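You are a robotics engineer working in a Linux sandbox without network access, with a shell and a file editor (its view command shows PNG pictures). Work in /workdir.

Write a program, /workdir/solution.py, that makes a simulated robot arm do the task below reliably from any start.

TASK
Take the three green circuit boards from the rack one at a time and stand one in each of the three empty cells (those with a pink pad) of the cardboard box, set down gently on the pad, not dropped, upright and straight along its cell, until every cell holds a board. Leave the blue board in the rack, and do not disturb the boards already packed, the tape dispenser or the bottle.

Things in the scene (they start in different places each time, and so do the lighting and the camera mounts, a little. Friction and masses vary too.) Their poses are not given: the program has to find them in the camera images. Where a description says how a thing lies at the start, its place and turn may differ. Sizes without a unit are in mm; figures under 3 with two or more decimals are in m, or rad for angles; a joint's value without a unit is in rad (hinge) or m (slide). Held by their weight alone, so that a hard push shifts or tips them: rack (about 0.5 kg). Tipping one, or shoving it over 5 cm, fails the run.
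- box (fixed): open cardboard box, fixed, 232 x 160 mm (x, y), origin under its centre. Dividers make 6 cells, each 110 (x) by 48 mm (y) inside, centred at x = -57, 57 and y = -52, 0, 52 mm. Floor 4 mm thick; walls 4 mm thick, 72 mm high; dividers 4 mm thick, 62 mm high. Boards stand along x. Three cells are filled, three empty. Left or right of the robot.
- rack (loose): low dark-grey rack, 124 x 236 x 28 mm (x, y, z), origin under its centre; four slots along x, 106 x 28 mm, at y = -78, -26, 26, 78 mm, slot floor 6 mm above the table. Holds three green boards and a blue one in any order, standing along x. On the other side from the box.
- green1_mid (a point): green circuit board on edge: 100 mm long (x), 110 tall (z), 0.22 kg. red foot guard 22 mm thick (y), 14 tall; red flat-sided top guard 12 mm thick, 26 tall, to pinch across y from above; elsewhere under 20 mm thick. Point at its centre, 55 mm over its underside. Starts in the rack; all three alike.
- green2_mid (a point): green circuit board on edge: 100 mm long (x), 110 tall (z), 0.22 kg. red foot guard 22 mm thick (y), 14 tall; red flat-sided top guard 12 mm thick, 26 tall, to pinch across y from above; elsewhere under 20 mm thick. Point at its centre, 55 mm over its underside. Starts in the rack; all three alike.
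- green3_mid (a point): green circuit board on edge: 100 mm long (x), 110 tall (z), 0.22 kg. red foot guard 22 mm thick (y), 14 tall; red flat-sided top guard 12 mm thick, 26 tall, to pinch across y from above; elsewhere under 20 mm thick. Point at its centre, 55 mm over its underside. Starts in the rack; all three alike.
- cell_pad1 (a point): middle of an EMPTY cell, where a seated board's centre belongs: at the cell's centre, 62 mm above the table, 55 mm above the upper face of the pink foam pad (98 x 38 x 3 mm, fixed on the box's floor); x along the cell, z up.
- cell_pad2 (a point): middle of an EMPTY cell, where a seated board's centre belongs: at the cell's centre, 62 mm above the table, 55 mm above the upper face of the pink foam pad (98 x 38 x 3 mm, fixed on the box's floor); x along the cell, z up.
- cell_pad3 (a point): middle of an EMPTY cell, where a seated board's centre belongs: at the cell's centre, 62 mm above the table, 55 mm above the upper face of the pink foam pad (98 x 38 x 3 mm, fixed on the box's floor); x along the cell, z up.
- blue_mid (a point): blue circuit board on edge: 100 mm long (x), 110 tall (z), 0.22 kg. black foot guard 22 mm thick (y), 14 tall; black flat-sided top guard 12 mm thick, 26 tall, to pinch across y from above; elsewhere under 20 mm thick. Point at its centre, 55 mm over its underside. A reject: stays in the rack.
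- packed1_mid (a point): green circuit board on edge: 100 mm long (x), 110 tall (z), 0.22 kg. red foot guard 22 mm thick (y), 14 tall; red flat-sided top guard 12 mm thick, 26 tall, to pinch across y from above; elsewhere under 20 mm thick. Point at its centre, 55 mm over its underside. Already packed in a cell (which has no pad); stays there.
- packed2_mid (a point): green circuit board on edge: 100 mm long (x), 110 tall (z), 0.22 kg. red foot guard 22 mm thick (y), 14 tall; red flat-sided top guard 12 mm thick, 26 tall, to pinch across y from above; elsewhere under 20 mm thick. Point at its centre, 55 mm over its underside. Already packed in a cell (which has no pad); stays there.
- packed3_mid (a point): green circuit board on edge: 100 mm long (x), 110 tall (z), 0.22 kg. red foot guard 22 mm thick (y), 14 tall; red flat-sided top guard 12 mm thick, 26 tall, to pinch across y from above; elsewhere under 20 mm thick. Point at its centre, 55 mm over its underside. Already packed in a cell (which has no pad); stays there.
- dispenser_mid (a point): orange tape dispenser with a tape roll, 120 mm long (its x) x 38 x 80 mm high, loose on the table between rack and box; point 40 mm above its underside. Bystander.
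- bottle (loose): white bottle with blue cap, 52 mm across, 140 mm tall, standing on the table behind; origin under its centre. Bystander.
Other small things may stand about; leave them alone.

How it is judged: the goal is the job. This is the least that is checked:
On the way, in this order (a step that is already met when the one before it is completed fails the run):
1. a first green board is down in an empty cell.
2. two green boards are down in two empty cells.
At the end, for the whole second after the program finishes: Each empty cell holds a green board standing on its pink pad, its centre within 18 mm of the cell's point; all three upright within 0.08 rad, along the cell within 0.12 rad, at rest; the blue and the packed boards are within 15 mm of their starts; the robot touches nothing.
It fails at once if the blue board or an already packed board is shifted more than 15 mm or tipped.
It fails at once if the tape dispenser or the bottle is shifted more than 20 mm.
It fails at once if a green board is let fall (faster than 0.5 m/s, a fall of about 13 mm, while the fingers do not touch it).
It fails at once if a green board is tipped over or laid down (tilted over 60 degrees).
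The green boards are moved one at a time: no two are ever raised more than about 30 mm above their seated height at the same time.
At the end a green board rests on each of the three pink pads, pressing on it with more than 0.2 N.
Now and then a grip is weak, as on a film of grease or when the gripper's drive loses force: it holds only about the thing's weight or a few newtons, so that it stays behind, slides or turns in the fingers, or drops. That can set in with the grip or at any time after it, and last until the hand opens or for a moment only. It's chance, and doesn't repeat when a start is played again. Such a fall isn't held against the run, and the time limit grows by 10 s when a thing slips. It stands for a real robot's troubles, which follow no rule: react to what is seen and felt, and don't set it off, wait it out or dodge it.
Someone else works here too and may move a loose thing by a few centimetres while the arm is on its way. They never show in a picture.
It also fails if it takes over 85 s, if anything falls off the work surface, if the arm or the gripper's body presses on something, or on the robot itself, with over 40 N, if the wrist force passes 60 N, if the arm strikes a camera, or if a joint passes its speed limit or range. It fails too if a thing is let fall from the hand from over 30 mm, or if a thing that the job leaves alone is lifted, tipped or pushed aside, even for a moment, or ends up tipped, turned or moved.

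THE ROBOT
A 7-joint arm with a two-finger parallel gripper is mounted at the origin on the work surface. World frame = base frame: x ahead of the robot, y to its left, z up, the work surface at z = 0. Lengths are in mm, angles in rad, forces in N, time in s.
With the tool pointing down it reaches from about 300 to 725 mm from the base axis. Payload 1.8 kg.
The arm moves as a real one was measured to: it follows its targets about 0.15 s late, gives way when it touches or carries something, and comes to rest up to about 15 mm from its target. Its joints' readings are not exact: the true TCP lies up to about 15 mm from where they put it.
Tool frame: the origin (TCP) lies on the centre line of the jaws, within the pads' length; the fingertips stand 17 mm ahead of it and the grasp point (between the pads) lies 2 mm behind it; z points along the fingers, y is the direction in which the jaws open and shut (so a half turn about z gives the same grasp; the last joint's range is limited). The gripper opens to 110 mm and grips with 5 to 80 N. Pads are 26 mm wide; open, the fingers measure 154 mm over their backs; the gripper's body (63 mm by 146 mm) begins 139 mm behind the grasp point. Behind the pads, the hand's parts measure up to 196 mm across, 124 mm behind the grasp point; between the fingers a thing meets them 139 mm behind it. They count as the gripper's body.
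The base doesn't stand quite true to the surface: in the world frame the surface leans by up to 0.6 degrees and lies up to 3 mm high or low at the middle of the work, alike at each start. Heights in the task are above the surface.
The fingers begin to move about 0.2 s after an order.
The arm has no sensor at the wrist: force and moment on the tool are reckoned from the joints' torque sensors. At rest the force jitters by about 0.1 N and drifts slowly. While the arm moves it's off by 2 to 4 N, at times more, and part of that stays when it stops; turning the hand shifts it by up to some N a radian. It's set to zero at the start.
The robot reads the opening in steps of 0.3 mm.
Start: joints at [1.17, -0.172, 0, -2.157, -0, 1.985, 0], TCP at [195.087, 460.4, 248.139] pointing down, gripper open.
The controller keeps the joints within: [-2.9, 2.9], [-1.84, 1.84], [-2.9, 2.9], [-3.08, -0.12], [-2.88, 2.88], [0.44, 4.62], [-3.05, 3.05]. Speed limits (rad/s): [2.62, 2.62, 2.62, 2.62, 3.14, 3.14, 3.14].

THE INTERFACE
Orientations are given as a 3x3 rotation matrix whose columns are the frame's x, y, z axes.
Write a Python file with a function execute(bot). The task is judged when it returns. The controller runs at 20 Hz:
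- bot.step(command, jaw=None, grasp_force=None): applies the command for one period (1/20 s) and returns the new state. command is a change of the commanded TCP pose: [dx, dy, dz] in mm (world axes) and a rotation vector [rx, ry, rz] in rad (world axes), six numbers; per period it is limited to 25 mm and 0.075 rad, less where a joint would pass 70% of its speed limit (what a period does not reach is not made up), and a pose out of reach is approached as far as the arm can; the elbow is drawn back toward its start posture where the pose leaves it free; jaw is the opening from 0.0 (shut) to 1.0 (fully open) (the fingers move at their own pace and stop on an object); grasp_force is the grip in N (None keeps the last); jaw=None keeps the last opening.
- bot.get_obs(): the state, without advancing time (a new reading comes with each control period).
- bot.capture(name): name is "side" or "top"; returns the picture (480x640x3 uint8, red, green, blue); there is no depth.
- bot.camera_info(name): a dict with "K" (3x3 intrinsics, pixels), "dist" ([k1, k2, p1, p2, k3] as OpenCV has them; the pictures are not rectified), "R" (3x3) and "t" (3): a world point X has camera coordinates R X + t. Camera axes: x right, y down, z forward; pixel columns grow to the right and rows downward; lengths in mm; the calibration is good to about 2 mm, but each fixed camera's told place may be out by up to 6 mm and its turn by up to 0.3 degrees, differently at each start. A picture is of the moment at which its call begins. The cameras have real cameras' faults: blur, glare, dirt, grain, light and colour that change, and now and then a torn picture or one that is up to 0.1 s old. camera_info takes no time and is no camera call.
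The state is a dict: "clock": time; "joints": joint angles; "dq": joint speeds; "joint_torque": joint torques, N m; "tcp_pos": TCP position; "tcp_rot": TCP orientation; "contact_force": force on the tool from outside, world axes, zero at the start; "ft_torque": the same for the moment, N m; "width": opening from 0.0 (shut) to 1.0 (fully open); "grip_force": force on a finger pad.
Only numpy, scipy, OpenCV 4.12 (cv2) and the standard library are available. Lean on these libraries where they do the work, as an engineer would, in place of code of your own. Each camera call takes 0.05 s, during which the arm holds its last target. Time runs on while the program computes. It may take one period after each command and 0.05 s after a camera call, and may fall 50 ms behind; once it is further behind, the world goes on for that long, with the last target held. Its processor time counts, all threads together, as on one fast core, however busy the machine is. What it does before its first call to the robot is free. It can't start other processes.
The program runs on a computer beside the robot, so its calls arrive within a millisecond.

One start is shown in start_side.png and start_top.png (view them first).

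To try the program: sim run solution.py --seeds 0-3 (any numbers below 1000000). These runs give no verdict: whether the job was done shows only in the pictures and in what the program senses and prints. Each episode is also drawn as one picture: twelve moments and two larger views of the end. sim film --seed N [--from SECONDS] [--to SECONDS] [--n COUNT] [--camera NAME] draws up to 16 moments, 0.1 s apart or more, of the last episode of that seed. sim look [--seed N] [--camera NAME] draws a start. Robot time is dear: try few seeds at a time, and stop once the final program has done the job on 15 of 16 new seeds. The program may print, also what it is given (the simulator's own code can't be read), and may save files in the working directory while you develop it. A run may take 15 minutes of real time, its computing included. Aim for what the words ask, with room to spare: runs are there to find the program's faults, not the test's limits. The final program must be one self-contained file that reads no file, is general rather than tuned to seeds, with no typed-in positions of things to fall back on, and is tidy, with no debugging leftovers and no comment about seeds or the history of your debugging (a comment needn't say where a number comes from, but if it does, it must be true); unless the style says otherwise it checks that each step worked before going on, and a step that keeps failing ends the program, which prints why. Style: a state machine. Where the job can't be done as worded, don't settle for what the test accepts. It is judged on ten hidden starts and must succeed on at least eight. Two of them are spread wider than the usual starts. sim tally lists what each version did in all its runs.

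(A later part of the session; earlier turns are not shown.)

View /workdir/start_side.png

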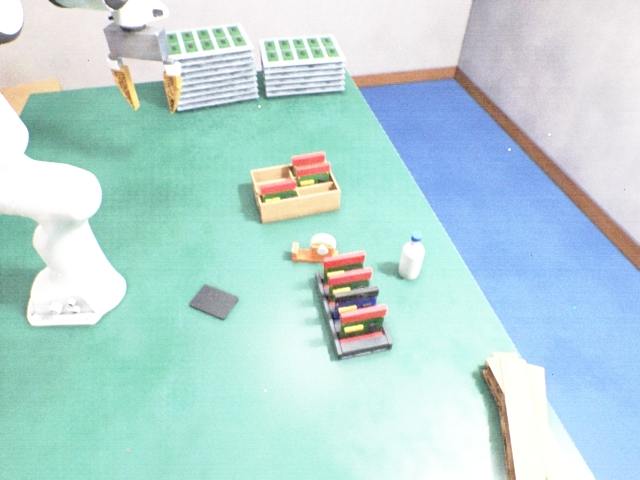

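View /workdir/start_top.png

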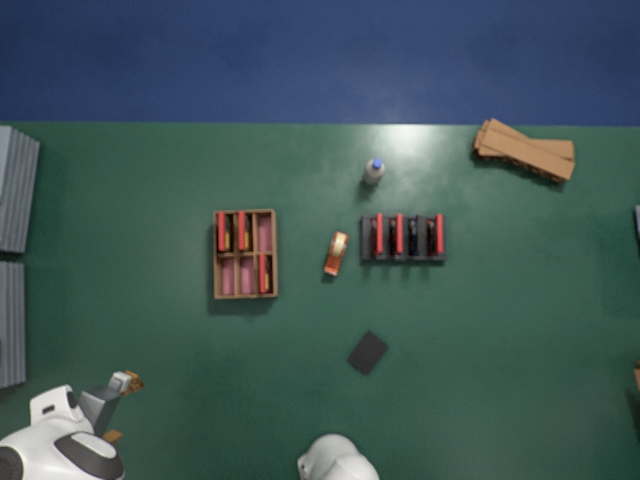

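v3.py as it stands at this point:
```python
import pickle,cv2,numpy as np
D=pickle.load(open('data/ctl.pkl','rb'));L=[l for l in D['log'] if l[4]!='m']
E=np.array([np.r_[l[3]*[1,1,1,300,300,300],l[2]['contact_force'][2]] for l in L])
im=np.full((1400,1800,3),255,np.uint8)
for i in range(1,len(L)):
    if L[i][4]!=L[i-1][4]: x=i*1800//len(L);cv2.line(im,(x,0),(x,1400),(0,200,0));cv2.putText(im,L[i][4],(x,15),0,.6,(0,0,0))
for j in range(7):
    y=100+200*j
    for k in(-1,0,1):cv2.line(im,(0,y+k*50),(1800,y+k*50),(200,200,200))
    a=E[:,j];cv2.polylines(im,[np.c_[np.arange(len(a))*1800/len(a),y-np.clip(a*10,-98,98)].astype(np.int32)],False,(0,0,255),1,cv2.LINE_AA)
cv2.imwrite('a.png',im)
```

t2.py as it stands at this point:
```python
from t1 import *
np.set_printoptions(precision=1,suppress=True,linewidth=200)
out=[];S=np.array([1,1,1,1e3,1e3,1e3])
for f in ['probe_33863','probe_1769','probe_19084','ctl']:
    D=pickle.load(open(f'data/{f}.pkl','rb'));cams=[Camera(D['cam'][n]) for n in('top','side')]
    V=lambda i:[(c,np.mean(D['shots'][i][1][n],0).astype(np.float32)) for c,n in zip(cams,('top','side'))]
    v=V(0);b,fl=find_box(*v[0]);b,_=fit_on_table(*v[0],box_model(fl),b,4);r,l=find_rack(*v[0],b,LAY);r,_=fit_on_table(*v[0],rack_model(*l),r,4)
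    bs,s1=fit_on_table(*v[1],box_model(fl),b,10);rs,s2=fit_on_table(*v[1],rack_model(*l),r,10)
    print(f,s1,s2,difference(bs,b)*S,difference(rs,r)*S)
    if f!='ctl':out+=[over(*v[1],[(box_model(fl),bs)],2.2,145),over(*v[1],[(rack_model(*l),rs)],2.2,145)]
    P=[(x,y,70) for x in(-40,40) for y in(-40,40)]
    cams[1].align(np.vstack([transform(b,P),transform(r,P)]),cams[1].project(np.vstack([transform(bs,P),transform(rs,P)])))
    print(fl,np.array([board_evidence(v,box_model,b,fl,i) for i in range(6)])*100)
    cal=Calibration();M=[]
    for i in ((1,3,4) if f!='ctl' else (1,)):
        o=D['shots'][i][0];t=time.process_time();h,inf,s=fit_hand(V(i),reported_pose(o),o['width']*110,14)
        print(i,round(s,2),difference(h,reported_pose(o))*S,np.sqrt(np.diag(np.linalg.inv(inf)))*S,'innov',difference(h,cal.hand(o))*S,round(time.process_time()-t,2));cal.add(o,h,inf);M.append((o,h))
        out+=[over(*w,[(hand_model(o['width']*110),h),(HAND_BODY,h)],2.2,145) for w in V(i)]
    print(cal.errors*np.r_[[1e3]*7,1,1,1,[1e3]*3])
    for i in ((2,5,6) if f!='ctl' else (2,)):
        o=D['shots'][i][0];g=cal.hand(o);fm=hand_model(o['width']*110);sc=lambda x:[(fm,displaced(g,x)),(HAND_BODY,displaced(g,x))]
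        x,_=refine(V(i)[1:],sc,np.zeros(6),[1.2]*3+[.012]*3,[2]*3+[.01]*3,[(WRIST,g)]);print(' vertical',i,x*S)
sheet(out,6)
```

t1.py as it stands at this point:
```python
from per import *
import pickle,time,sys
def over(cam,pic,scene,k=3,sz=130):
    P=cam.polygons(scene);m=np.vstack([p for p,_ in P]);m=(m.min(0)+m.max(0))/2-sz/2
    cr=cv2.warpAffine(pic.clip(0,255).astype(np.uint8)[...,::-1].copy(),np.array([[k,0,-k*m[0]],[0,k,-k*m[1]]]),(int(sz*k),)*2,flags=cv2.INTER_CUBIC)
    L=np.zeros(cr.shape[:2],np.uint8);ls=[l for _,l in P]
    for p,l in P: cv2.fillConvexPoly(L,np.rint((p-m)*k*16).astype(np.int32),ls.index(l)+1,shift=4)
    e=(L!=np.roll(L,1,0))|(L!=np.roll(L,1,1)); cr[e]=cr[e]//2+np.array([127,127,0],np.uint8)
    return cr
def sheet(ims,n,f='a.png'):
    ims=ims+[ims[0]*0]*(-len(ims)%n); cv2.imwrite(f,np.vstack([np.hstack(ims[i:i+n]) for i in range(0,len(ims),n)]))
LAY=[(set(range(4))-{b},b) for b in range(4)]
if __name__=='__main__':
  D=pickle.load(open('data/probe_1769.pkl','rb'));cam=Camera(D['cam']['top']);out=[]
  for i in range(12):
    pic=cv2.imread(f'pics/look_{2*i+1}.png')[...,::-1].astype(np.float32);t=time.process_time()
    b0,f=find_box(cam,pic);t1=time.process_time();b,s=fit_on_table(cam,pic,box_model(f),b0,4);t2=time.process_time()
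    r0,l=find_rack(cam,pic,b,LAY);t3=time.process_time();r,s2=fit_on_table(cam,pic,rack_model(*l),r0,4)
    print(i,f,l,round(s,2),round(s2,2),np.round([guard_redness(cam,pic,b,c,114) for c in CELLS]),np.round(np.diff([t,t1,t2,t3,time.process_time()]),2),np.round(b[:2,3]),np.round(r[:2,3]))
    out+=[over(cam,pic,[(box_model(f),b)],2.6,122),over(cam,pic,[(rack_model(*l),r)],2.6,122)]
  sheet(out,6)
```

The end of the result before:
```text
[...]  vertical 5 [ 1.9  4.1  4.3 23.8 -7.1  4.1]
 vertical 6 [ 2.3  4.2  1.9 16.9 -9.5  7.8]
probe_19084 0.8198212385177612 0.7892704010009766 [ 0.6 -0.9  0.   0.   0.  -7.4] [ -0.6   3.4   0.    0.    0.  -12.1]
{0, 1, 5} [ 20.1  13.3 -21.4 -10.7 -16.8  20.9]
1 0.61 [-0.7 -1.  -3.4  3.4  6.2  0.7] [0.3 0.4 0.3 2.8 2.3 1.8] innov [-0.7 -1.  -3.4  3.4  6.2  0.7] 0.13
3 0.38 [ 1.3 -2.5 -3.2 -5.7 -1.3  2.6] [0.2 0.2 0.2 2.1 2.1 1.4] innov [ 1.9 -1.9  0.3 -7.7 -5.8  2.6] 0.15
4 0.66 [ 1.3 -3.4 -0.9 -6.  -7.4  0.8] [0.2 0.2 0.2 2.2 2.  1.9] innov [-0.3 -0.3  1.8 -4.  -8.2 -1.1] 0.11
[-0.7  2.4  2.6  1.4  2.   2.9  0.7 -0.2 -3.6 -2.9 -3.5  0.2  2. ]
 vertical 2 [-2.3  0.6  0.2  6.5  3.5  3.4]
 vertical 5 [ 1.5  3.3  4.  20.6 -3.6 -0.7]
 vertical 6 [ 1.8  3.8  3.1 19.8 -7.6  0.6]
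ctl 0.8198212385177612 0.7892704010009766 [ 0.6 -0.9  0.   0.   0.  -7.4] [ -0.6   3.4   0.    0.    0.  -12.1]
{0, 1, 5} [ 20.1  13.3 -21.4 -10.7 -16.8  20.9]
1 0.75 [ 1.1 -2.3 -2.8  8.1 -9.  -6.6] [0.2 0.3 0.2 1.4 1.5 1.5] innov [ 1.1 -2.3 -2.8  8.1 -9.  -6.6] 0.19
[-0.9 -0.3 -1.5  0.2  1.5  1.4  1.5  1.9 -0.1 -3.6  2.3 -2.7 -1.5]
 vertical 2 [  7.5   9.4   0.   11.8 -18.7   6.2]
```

```bash
cd /workdir; cat > t4.py <<'E'
from t1 import *
np.set_printoptions(precision=1,suppress=True,linewidth=200);S=np.array([1,1,1,1e3,1e3,1e3]);out=[]
for f in ['probe_33863','probe_1769','probe_19084','ctl']:
    D=pickle.load(open(f'data/{f}.pkl','rb'));cams=[Camera(D['cam'][n]) for n in('top','side')];print(f)
    for i,(o,ims) in enumerate(D['shots']):
        nx=[l[2] for l in D['log'] if l[2]['clock']>o['clock']+.01]
        g=reported_pose(nx[0] if nx else o);w=o['width']*110;fm=hand_model(w)
        v=(cams[1],np.mean(ims['side'],0).astype(np.float32));sh,s=search(*v,[(fm,g)],14,[(HAND_BODY,g)])
        g1=displaced(g,np.r_[shift_for([v[0]],[sh],g[:3,3],np.eye(3)),0,0,0]);sc=lambda x:[(fm,displaced(g1,x)),(HAND_BODY,displaced(g1,x))]
        x,_=refine([v],sc,np.zeros(6),[1.2]*3+[.012]*3,[5]*3+[.02]*3,[(WRIST,g)]);d=difference(displaced(g1,x),g)
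        print(i,round(s,2),'settle',difference(g,reported_pose(o))[:3],'camxyz',d[:3]@cams[1].frame[:3,:3],d[3:]*1e3,o['joint_torque'])
E
OPENBLAS_NUM_THREADS=1 python3 t4.py
```

```text
probe_33863
0 0.67 settle [ 0. -0.  0.] camxyz [-6.8  2.3  4.5] [ 9.1 27.8 15.7] [ -0.1 -27.6  -0.1  25.4   0.8   2.7  -0. ]
1 0.83 settle [ 0.3 -0.2  0.1] camxyz [0.4 4.3 0. ] [ 4.   5.4 -1.9] [ -2.8 -19.4  -3.1  26.6   1.6   4.    0.5]
2 0.81 settle [-0.2  0.5 -0. ] camxyz [-3.8  1.5  2. ] [25.  10.4 23.3] [ -1.6 -33.5  -0.6  26.7   1.6   2.1  -0.4]
3 0.55 settle [0.  0.3 0. ] camxyz [-0.6  3.6  5.5] [5.2 9.8 0.9] [ -0.7 -14.    1.7  25.1   1.    5.3  -0.5]
4 0.46 settle [-0.3 -0.4 -0.7] camxyz [1.4 2.9 2.5] [-2.5 -7.8 -2.5] [-0.1 -9.   9.8 24.5  0.6  3.6 -0.5]
5 0.5 settle [-0.1 -0.3  0.1] camxyz [ 1.7 -4.2  1.8] [ 35.6 -14.   17. ] [ -1.  -31.6   0.7  26.7   1.6   2.2   0.3]
6 0.81 settle [0. 0. 0.] camxyz [ 2.4 -2.   0.1] [12.4 -4.1 -1.1] [ -0.8 -20.2   3.   23.8   1.    3.8  -0.2]
probe_1769
0 0.65 settle [-0. -0. -0.] camxyz [-3.2 -0.1  0.3] [  9.8  12.1 -13.1] [ -0.1 -27.6  -0.2  25.3   0.8   2.7  -0.1]
1 0.63 settle [ 0.3 -0.2  0.1] camxyz [ 0.4 -3.2  2.3] [10.  10.2 -3. ] [ -0.6 -18.9  -0.6  25.2   1.3   4.2   0.2]
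2 0.78 settle [-0.2  0.5 -0. ] camxyz [-1.8 -5.4 -0.7] [27.3 10.5  0.5] [ -0.  -33.1   1.2  25.5   1.8   1.6  -0.3]
3 0.51 settle [0.  0.3 0. ] camxyz [ 1.5 -3.9  2.3] [5.4 1.7 9.7] [  0.4 -13.8   2.7  24.3   0.5   5.2  -0.6]
4 0.56 settle [-0.3 -0.4 -0.7] camxyz [ 1.9 -5.2  3.1] [ 5.  -4.3  9.5] [ 0.4 -9.4 10.5 23.   0.7  3.4 -0.6]
5 0.55 settle [-0.1 -0.3  0.1] camxyz [  4.2 -11.1   1.2] [ 27.4 -12.7   4.9] [  0.4 -31.6   2.2  26.1   1.6   1.8   0.4]
6 0.73 settle [0. 0. 0.] camxyz [ 4.6 -9.   4.8] [ 18.3 -15.9  15. ] [  0.3 -21.3   4.1  23.8   1.    3.8  -0.5]
probe_19084
0 0.6 settle [ 0. -0. -0.] camxyz [-3.9  6.1  2.9] [-12.9  24.1 -10.5] [  0.  -27.6  -0.2  25.2   0.8   2.7   0. ]
1 0.63 settle [ 0.3 -0.2  0.1] camxyz [-0.1  3.9  2.4] [-1.  11.1 -5.6] [ -0.  -19.6  -0.1  26.1   1.1   4.6   0.3]
2 0.6 settle [-0.2  0.5  0. ] camxyz [ -3.  -10.2  -3.3] [ 15.4 -11.9  18.3] [ -0.5 -34.3   0.7  27.2   1.7   2.2  -0.5]
3 0.38 settle [0.  0.3 0. ] camxyz [2.  3.8 0.1] [-12.6   1.6  -2.2] [  0.5 -13.9   2.7  24.1   0.7   5.1  -0.6]
4 0.73 settle [-0.3 -0.4 -0.7] camxyz [1.1 0.4 3. ] [-3.2 -3.2 -5.3] [ -0.2 -10.    9.9  24.2   0.8   3.7  -0.6]
5 0.65 settle [-0.1 -0.3  0.1] camxyz [ 2.2 -5.7 -5. ] [19.5 -7.6 -5.6] [  0.2 -32.5   1.8  27.    1.7   2.    0.1]
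6 0.63 settle [0. 0. 0.] camxyz [ 3.1 -4.8 -0.3] [ 15.3 -11.8  -1.4] [ -0.4 -22.5   3.4  25.3   1.    4.   -0.4]
ctl
0 0.6 settle [ 0. -0. -0.] camxyz [-3.9  6.1  2.9] [-12.9  24.1 -10.5] [  0.  -27.6  -0.2  25.2   0.8   2.7   0. ]
1 0.75 settle [ 0.  -0.   0.1] camxyz [ 2.5  4.6 -3.4] [ 3.7 -5.8 -5.3] [ 1.  -6.8 -2.  28.1  1.1  5.5  0. ]
2 0.54 settle [0. 0. 0.] camxyz [ 3.6 -8.  15.6] [ 28.6 -13.   16.7] [ -1.  -22.7   3.5  25.9   1.6   2.1  -0.3]
```

```bash
cd /workdir; cat > p3.py <<'E'


# --------------------------------------------------------------------------
# Moving the arm
# --------------------------------------------------------------------------

class Arm:
    """Servoes the calibrated hand pose, making up for the joints' friction and for sag."""
    PERIOD = 0.05
    LAG = 3  # periods
    JOINT_FRICTION = np.array([0.4, 0.55, 0.3, 0.75, 0.75, 0.9, 0.35])  # N m
    JOINT_STIFFNESS = np.diag([40, 30, 50, 25, 35, 25, 10])  # N m / rad
    FLANGE_STIFFNESS = np.diag([400e-6] * 3 + [15] * 3)  # N m / mm^2, N m / rad
    FLANGE = np.array([0, 0, 224.0])
    UNIT = np.array([1.0] * 3 + [0.005] * 3)  # errors of like importance

    def __init__(self, bot, calibration):
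        self.bot, self.calibration = bot, calibration
        self.state = bot.get_obs()
        self.command = reported_pose(self.state)
        self.targets = deque([self.hand] * self.LAG, self.LAG)
        self.forces = deque([self.state["contact_force"]], 3)
        self.trim = np.zeros(6)
        self.sliding = np.zeros(7)
        self.jaw = {}

    @property
    def hand(self):
        return self.calibration.hand(self.state)

    @property
    def target(self):
        return self.targets[-1]

    @property
    def opening(self):
        return self.state["width"] * JAW_RANGE

    @property
    def force(self):
        return np.mean(self.forces, axis=0)

    def set_jaw(self, opening, force=None):
        self.jaw = {"jaw": opening / JAW_RANGE, "grasp_force": force}

    def tick(self, target, servo=True):
        """One control period.  Without servo the corrections are frozen, so that the arm yields to contact."""
        advance = difference(target, self.target)
        error = difference(self.targets[0], self.hand).clip(-4 * self.UNIT, 4 * self.UNIT)
        if not servo or np.abs(advance / self.UNIT).max() > 6:
            error[:] = 0
        self.targets.append(target)

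        at_tcp = jacobian(self.state["joints"], self.state["tcp_pos"])
        at_flange = jacobian(self.state["joints"], transform(reported_pose(self.state), self.FLANGE))
        stiffness = self.JOINT_STIFFNESS + at_flange.T @ self.FLANGE_STIFFNESS @ at_flange
        self.sliding = (self.sliding + np.linalg.pinv(at_tcp) @ (advance / 0.001 + error / 0.04)).clip(-1, 1)
        friction = at_tcp @ np.linalg.solve(stiffness, self.JOINT_FRICTION * self.sliding)
        self.trim = (self.trim + 0.1 * error).clip(-15 * self.UNIT, 15 * self.UNIT)

        misreading = difference(self.hand, reported_pose(self.state))
        change = difference(displaced(target, self.trim + friction - misreading), self.command)
        change /= max(1, np.linalg.norm(change[:3]) / 24.5, np.linalg.norm(change[3:]) / 0.07)
        self.command = displaced(self.command, change)
        self.state = self.bot.step(change, **self.jaw)
        self.forces.append(self.state["contact_force"])

    def move(self, goal, speed=380.0, acceleration=900.0, until=None):
        """Go straight to goal; False if the condition until broke the move off."""
        start = self.target
        twist = difference(goal, start)
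        length = max(np.linalg.norm(twist[:3]), 380 * np.linalg.norm(twist[3:]), 1e-6)
        done, pace = 0.0, 0.0
        while done < length:
            pace = min(speed, pace + acceleration * self.PERIOD, np.sqrt(1.5 * acceleration * (length - done)))
            done = min(length, done + pace * self.PERIOD)
            self.tick(displaced(start, twist * done / length))
            if until and until():
                return False
        return True

    def settle(self, tolerance=1.0, timeout=1.2, until=None):
        """Servo until the hand rests at its target; False if the condition until broke that off."""
        calm = 0
        for _ in range(round(timeout / self.PERIOD)):
            self.tick(self.target)
            if until and until():
                return False
            error = difference(self.target, self.hand) / self.UNIT / (1, 1, 2, 1.5, 1.5, 2)
            calm = calm + 1 if np.abs(error).max() < tolerance else 0
            if calm == 3:
                break
        return True

    def wait(self, duration):
        for _ in range(round(duration / self.PERIOD)):
            self.tick(self.target, servo=False)
E
cat p1.py p2.py p3.py > probe3.py; cat >> probe3.py <<'E'
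import pickle
def execute(bot):
    D={'cam':{n:bot.camera_info(n) for n in('top','side')},'shots':[],'log':[]}
    def shot(k=3):
        ims={n:[bot.capture(n) for _ in range(k)] for n in('top','side')};D['shots'].append((bot.get_obs(),ims))
    shot(5);a=Arm(bot,Calibration());t=a.tick;tag=['']
    def tick(*x,**k):
        t(*x,**k);D['log'].append((0,0,a.state,difference(a.targets[0],a.hand),tag[0]))
    a.tick=tick
    def go(p,yaw=0,tilt=0,sp=380,sh=True):
        tag[0]=str(len(D['log']))+('v' if sp<100 else '');a.move(pose(p,(0,0,yaw))@pose(rotvec=(0,-tilt,0)),sp,900 if sp>100 else 200);a.settle()
        if sh:shot()
    P=(500,-180,230)
    go(P,0,.6);go(P,0,.3);go(P,0,0);go((500,-260,230),sh=False);go(P);go((500,-180,170),sp=60,sh=False);go(P,sp=60);go(P,.7);go(P,1.4)
    a.set_jaw(36);go(P,0)
    pickle.dump(D,open('data/ctl2.pkl','wb'))
E
sim run probe3.py --seeds 3; sed -i 's/ctl.pkl/ctl2.pkl/' v3.py; python3 v3.py; cp a.png b.png
sed -e "s/for f in \[.*\]:/for f in ['ctl2']:/" t4.py > t5.py; cat >> t5.py <<'E'
        out.append(over(*v,sc(x),2.6,145))
        vs=[(cams[0],np.mean(ims['top'],0).astype(np.float32)),v];g1=g
        x,_=refine(vs,sc,[1,-2,-2,0,0,0],[1.2]*3+[.012]*3,[15]*3+[.02]*3,[(WRIST,g)]);print('    both',x*S);out.append(over(*vs[0],sc(x),2.6,145))
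sheet(out[2:],4)
E
OPENBLAS_NUM_THREADS=1 python3 t5.py
```

View /workdir/a.png

View /workdir/b.png

```text
seed 3: ran (25.06 s, 0.11 s of it while the program computed)
  peaks (forces smoothed over 0.04 s; joint_speed as a share of its limit): {'wrist_N': 2.44, 'joint_speed': 0.38}
seed 3 drawn, picture: /workdir/pics/film_5_3.png
1 run
ctl2
0 0.6 settle [-0.  0.  0.] camxyz [-3.5  6.5  2.5] [-15.9  23.1 -12.8] [ -0.  -27.5  -0.2  25.3   0.7   2.7  -0. ]
    both [ -4.8   0.6  -7.  -11.6  25.1 -11. ]
1 0.6 settle [-0.  -0.1 -0.3] camxyz [ 0.6 -0.7  7.1] [-1.4 -2.5 -4.4] [  0.2 -10.3   9.6  25.2   0.9   4.   -0.6]
    both [ 1.1 -1.   2.2 -1.6 -4.1  5.7]
2 0.63 settle [-0. -0. -0.] camxyz [ 1.7 -3.5  2.9] [14.4  1.1 -3.2] [ -0.8 -22.8   3.9  25.3   1.6   4.5  -0.5]
    both [ 2.1  3.   1.9 16.8  0.3  4.4]
3 0.5 settle [-0. -0. -0.] camxyz [ 2.  -5.1  3.1] [17.1 -4.9  5.5] [  0.4 -34.1   2.4  25.8   0.9   3.8   0.3]
    both [ 3.1  3.1  3.4 19.8 -6.8  4.7]
4 0.51 settle [-0.  0.  0.] camxyz [ 1.9 -4.8  2.8] [14.  -4.2  5. ] [  0.  -32.    0.7  28.    1.6   2.1  -0.1]
    both [ 2.7  3.1  3.4 19.2 -5.   3.9]
5 0.51 settle [0. 0. 0.] camxyz [ 2.  -5.1  3. ] [16.9 -7.3  8.5] [  0.4 -32.    2.   25.6   1.5   3.7   0.3]
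    both [ 2.6  1.8  5.  21.3 -8.3  4.2]
6 0.51 settle [-0. -0.  0.] camxyz [ 1.8 -4.7 11.3] [ 17.7 -11.1  11.6] [  0.6 -33.7   0.8  26.    0.9   3.1  -0.7]
    both [  3.3   4.2   2.5  28.3 -19.5   9. ]
7 0.53 settle [ 0. -0.  0.] camxyz [ 1.7 -4.7 14.8] [ 13.1 -10.5   7.3] [  0.6 -33.1   0.8  27.2   1.6   2.4   0.5]
    both [  5.9  14.2  -9.3  14.7 -11.1   4.3]
8 0.57 settle [0. 0. 0.] camxyz [ 2.  -5.4 -3.7] [22.  -6.7  4.3] [ -0.6 -33.1   0.7  25.3   0.7   2.6   0.5]
    both [ 2.1  0.2  6.1 23.1 -6.8  2.5]
/workdir/per.py:300: RuntimeWarning: Mean of empty slice.
  basis.T @ (weight * wanted) + 0.05 * wanted.mean(0)).clip(0, 255)
numpy/_core/_methods.py:136: RuntimeWarning: invalid value encountered in divide
  ret = um.true_divide(
numpy/_core/fromnumeric.py:3860: RuntimeWarning: Mean of empty slice.
  return _methods._mean(a, axis=axis, dtype=dtype,
numpy/_core/_methods.py:144: RuntimeWarning: invalid value encountered in divide
  ret = ret.dtype.type(ret / rcount)
```

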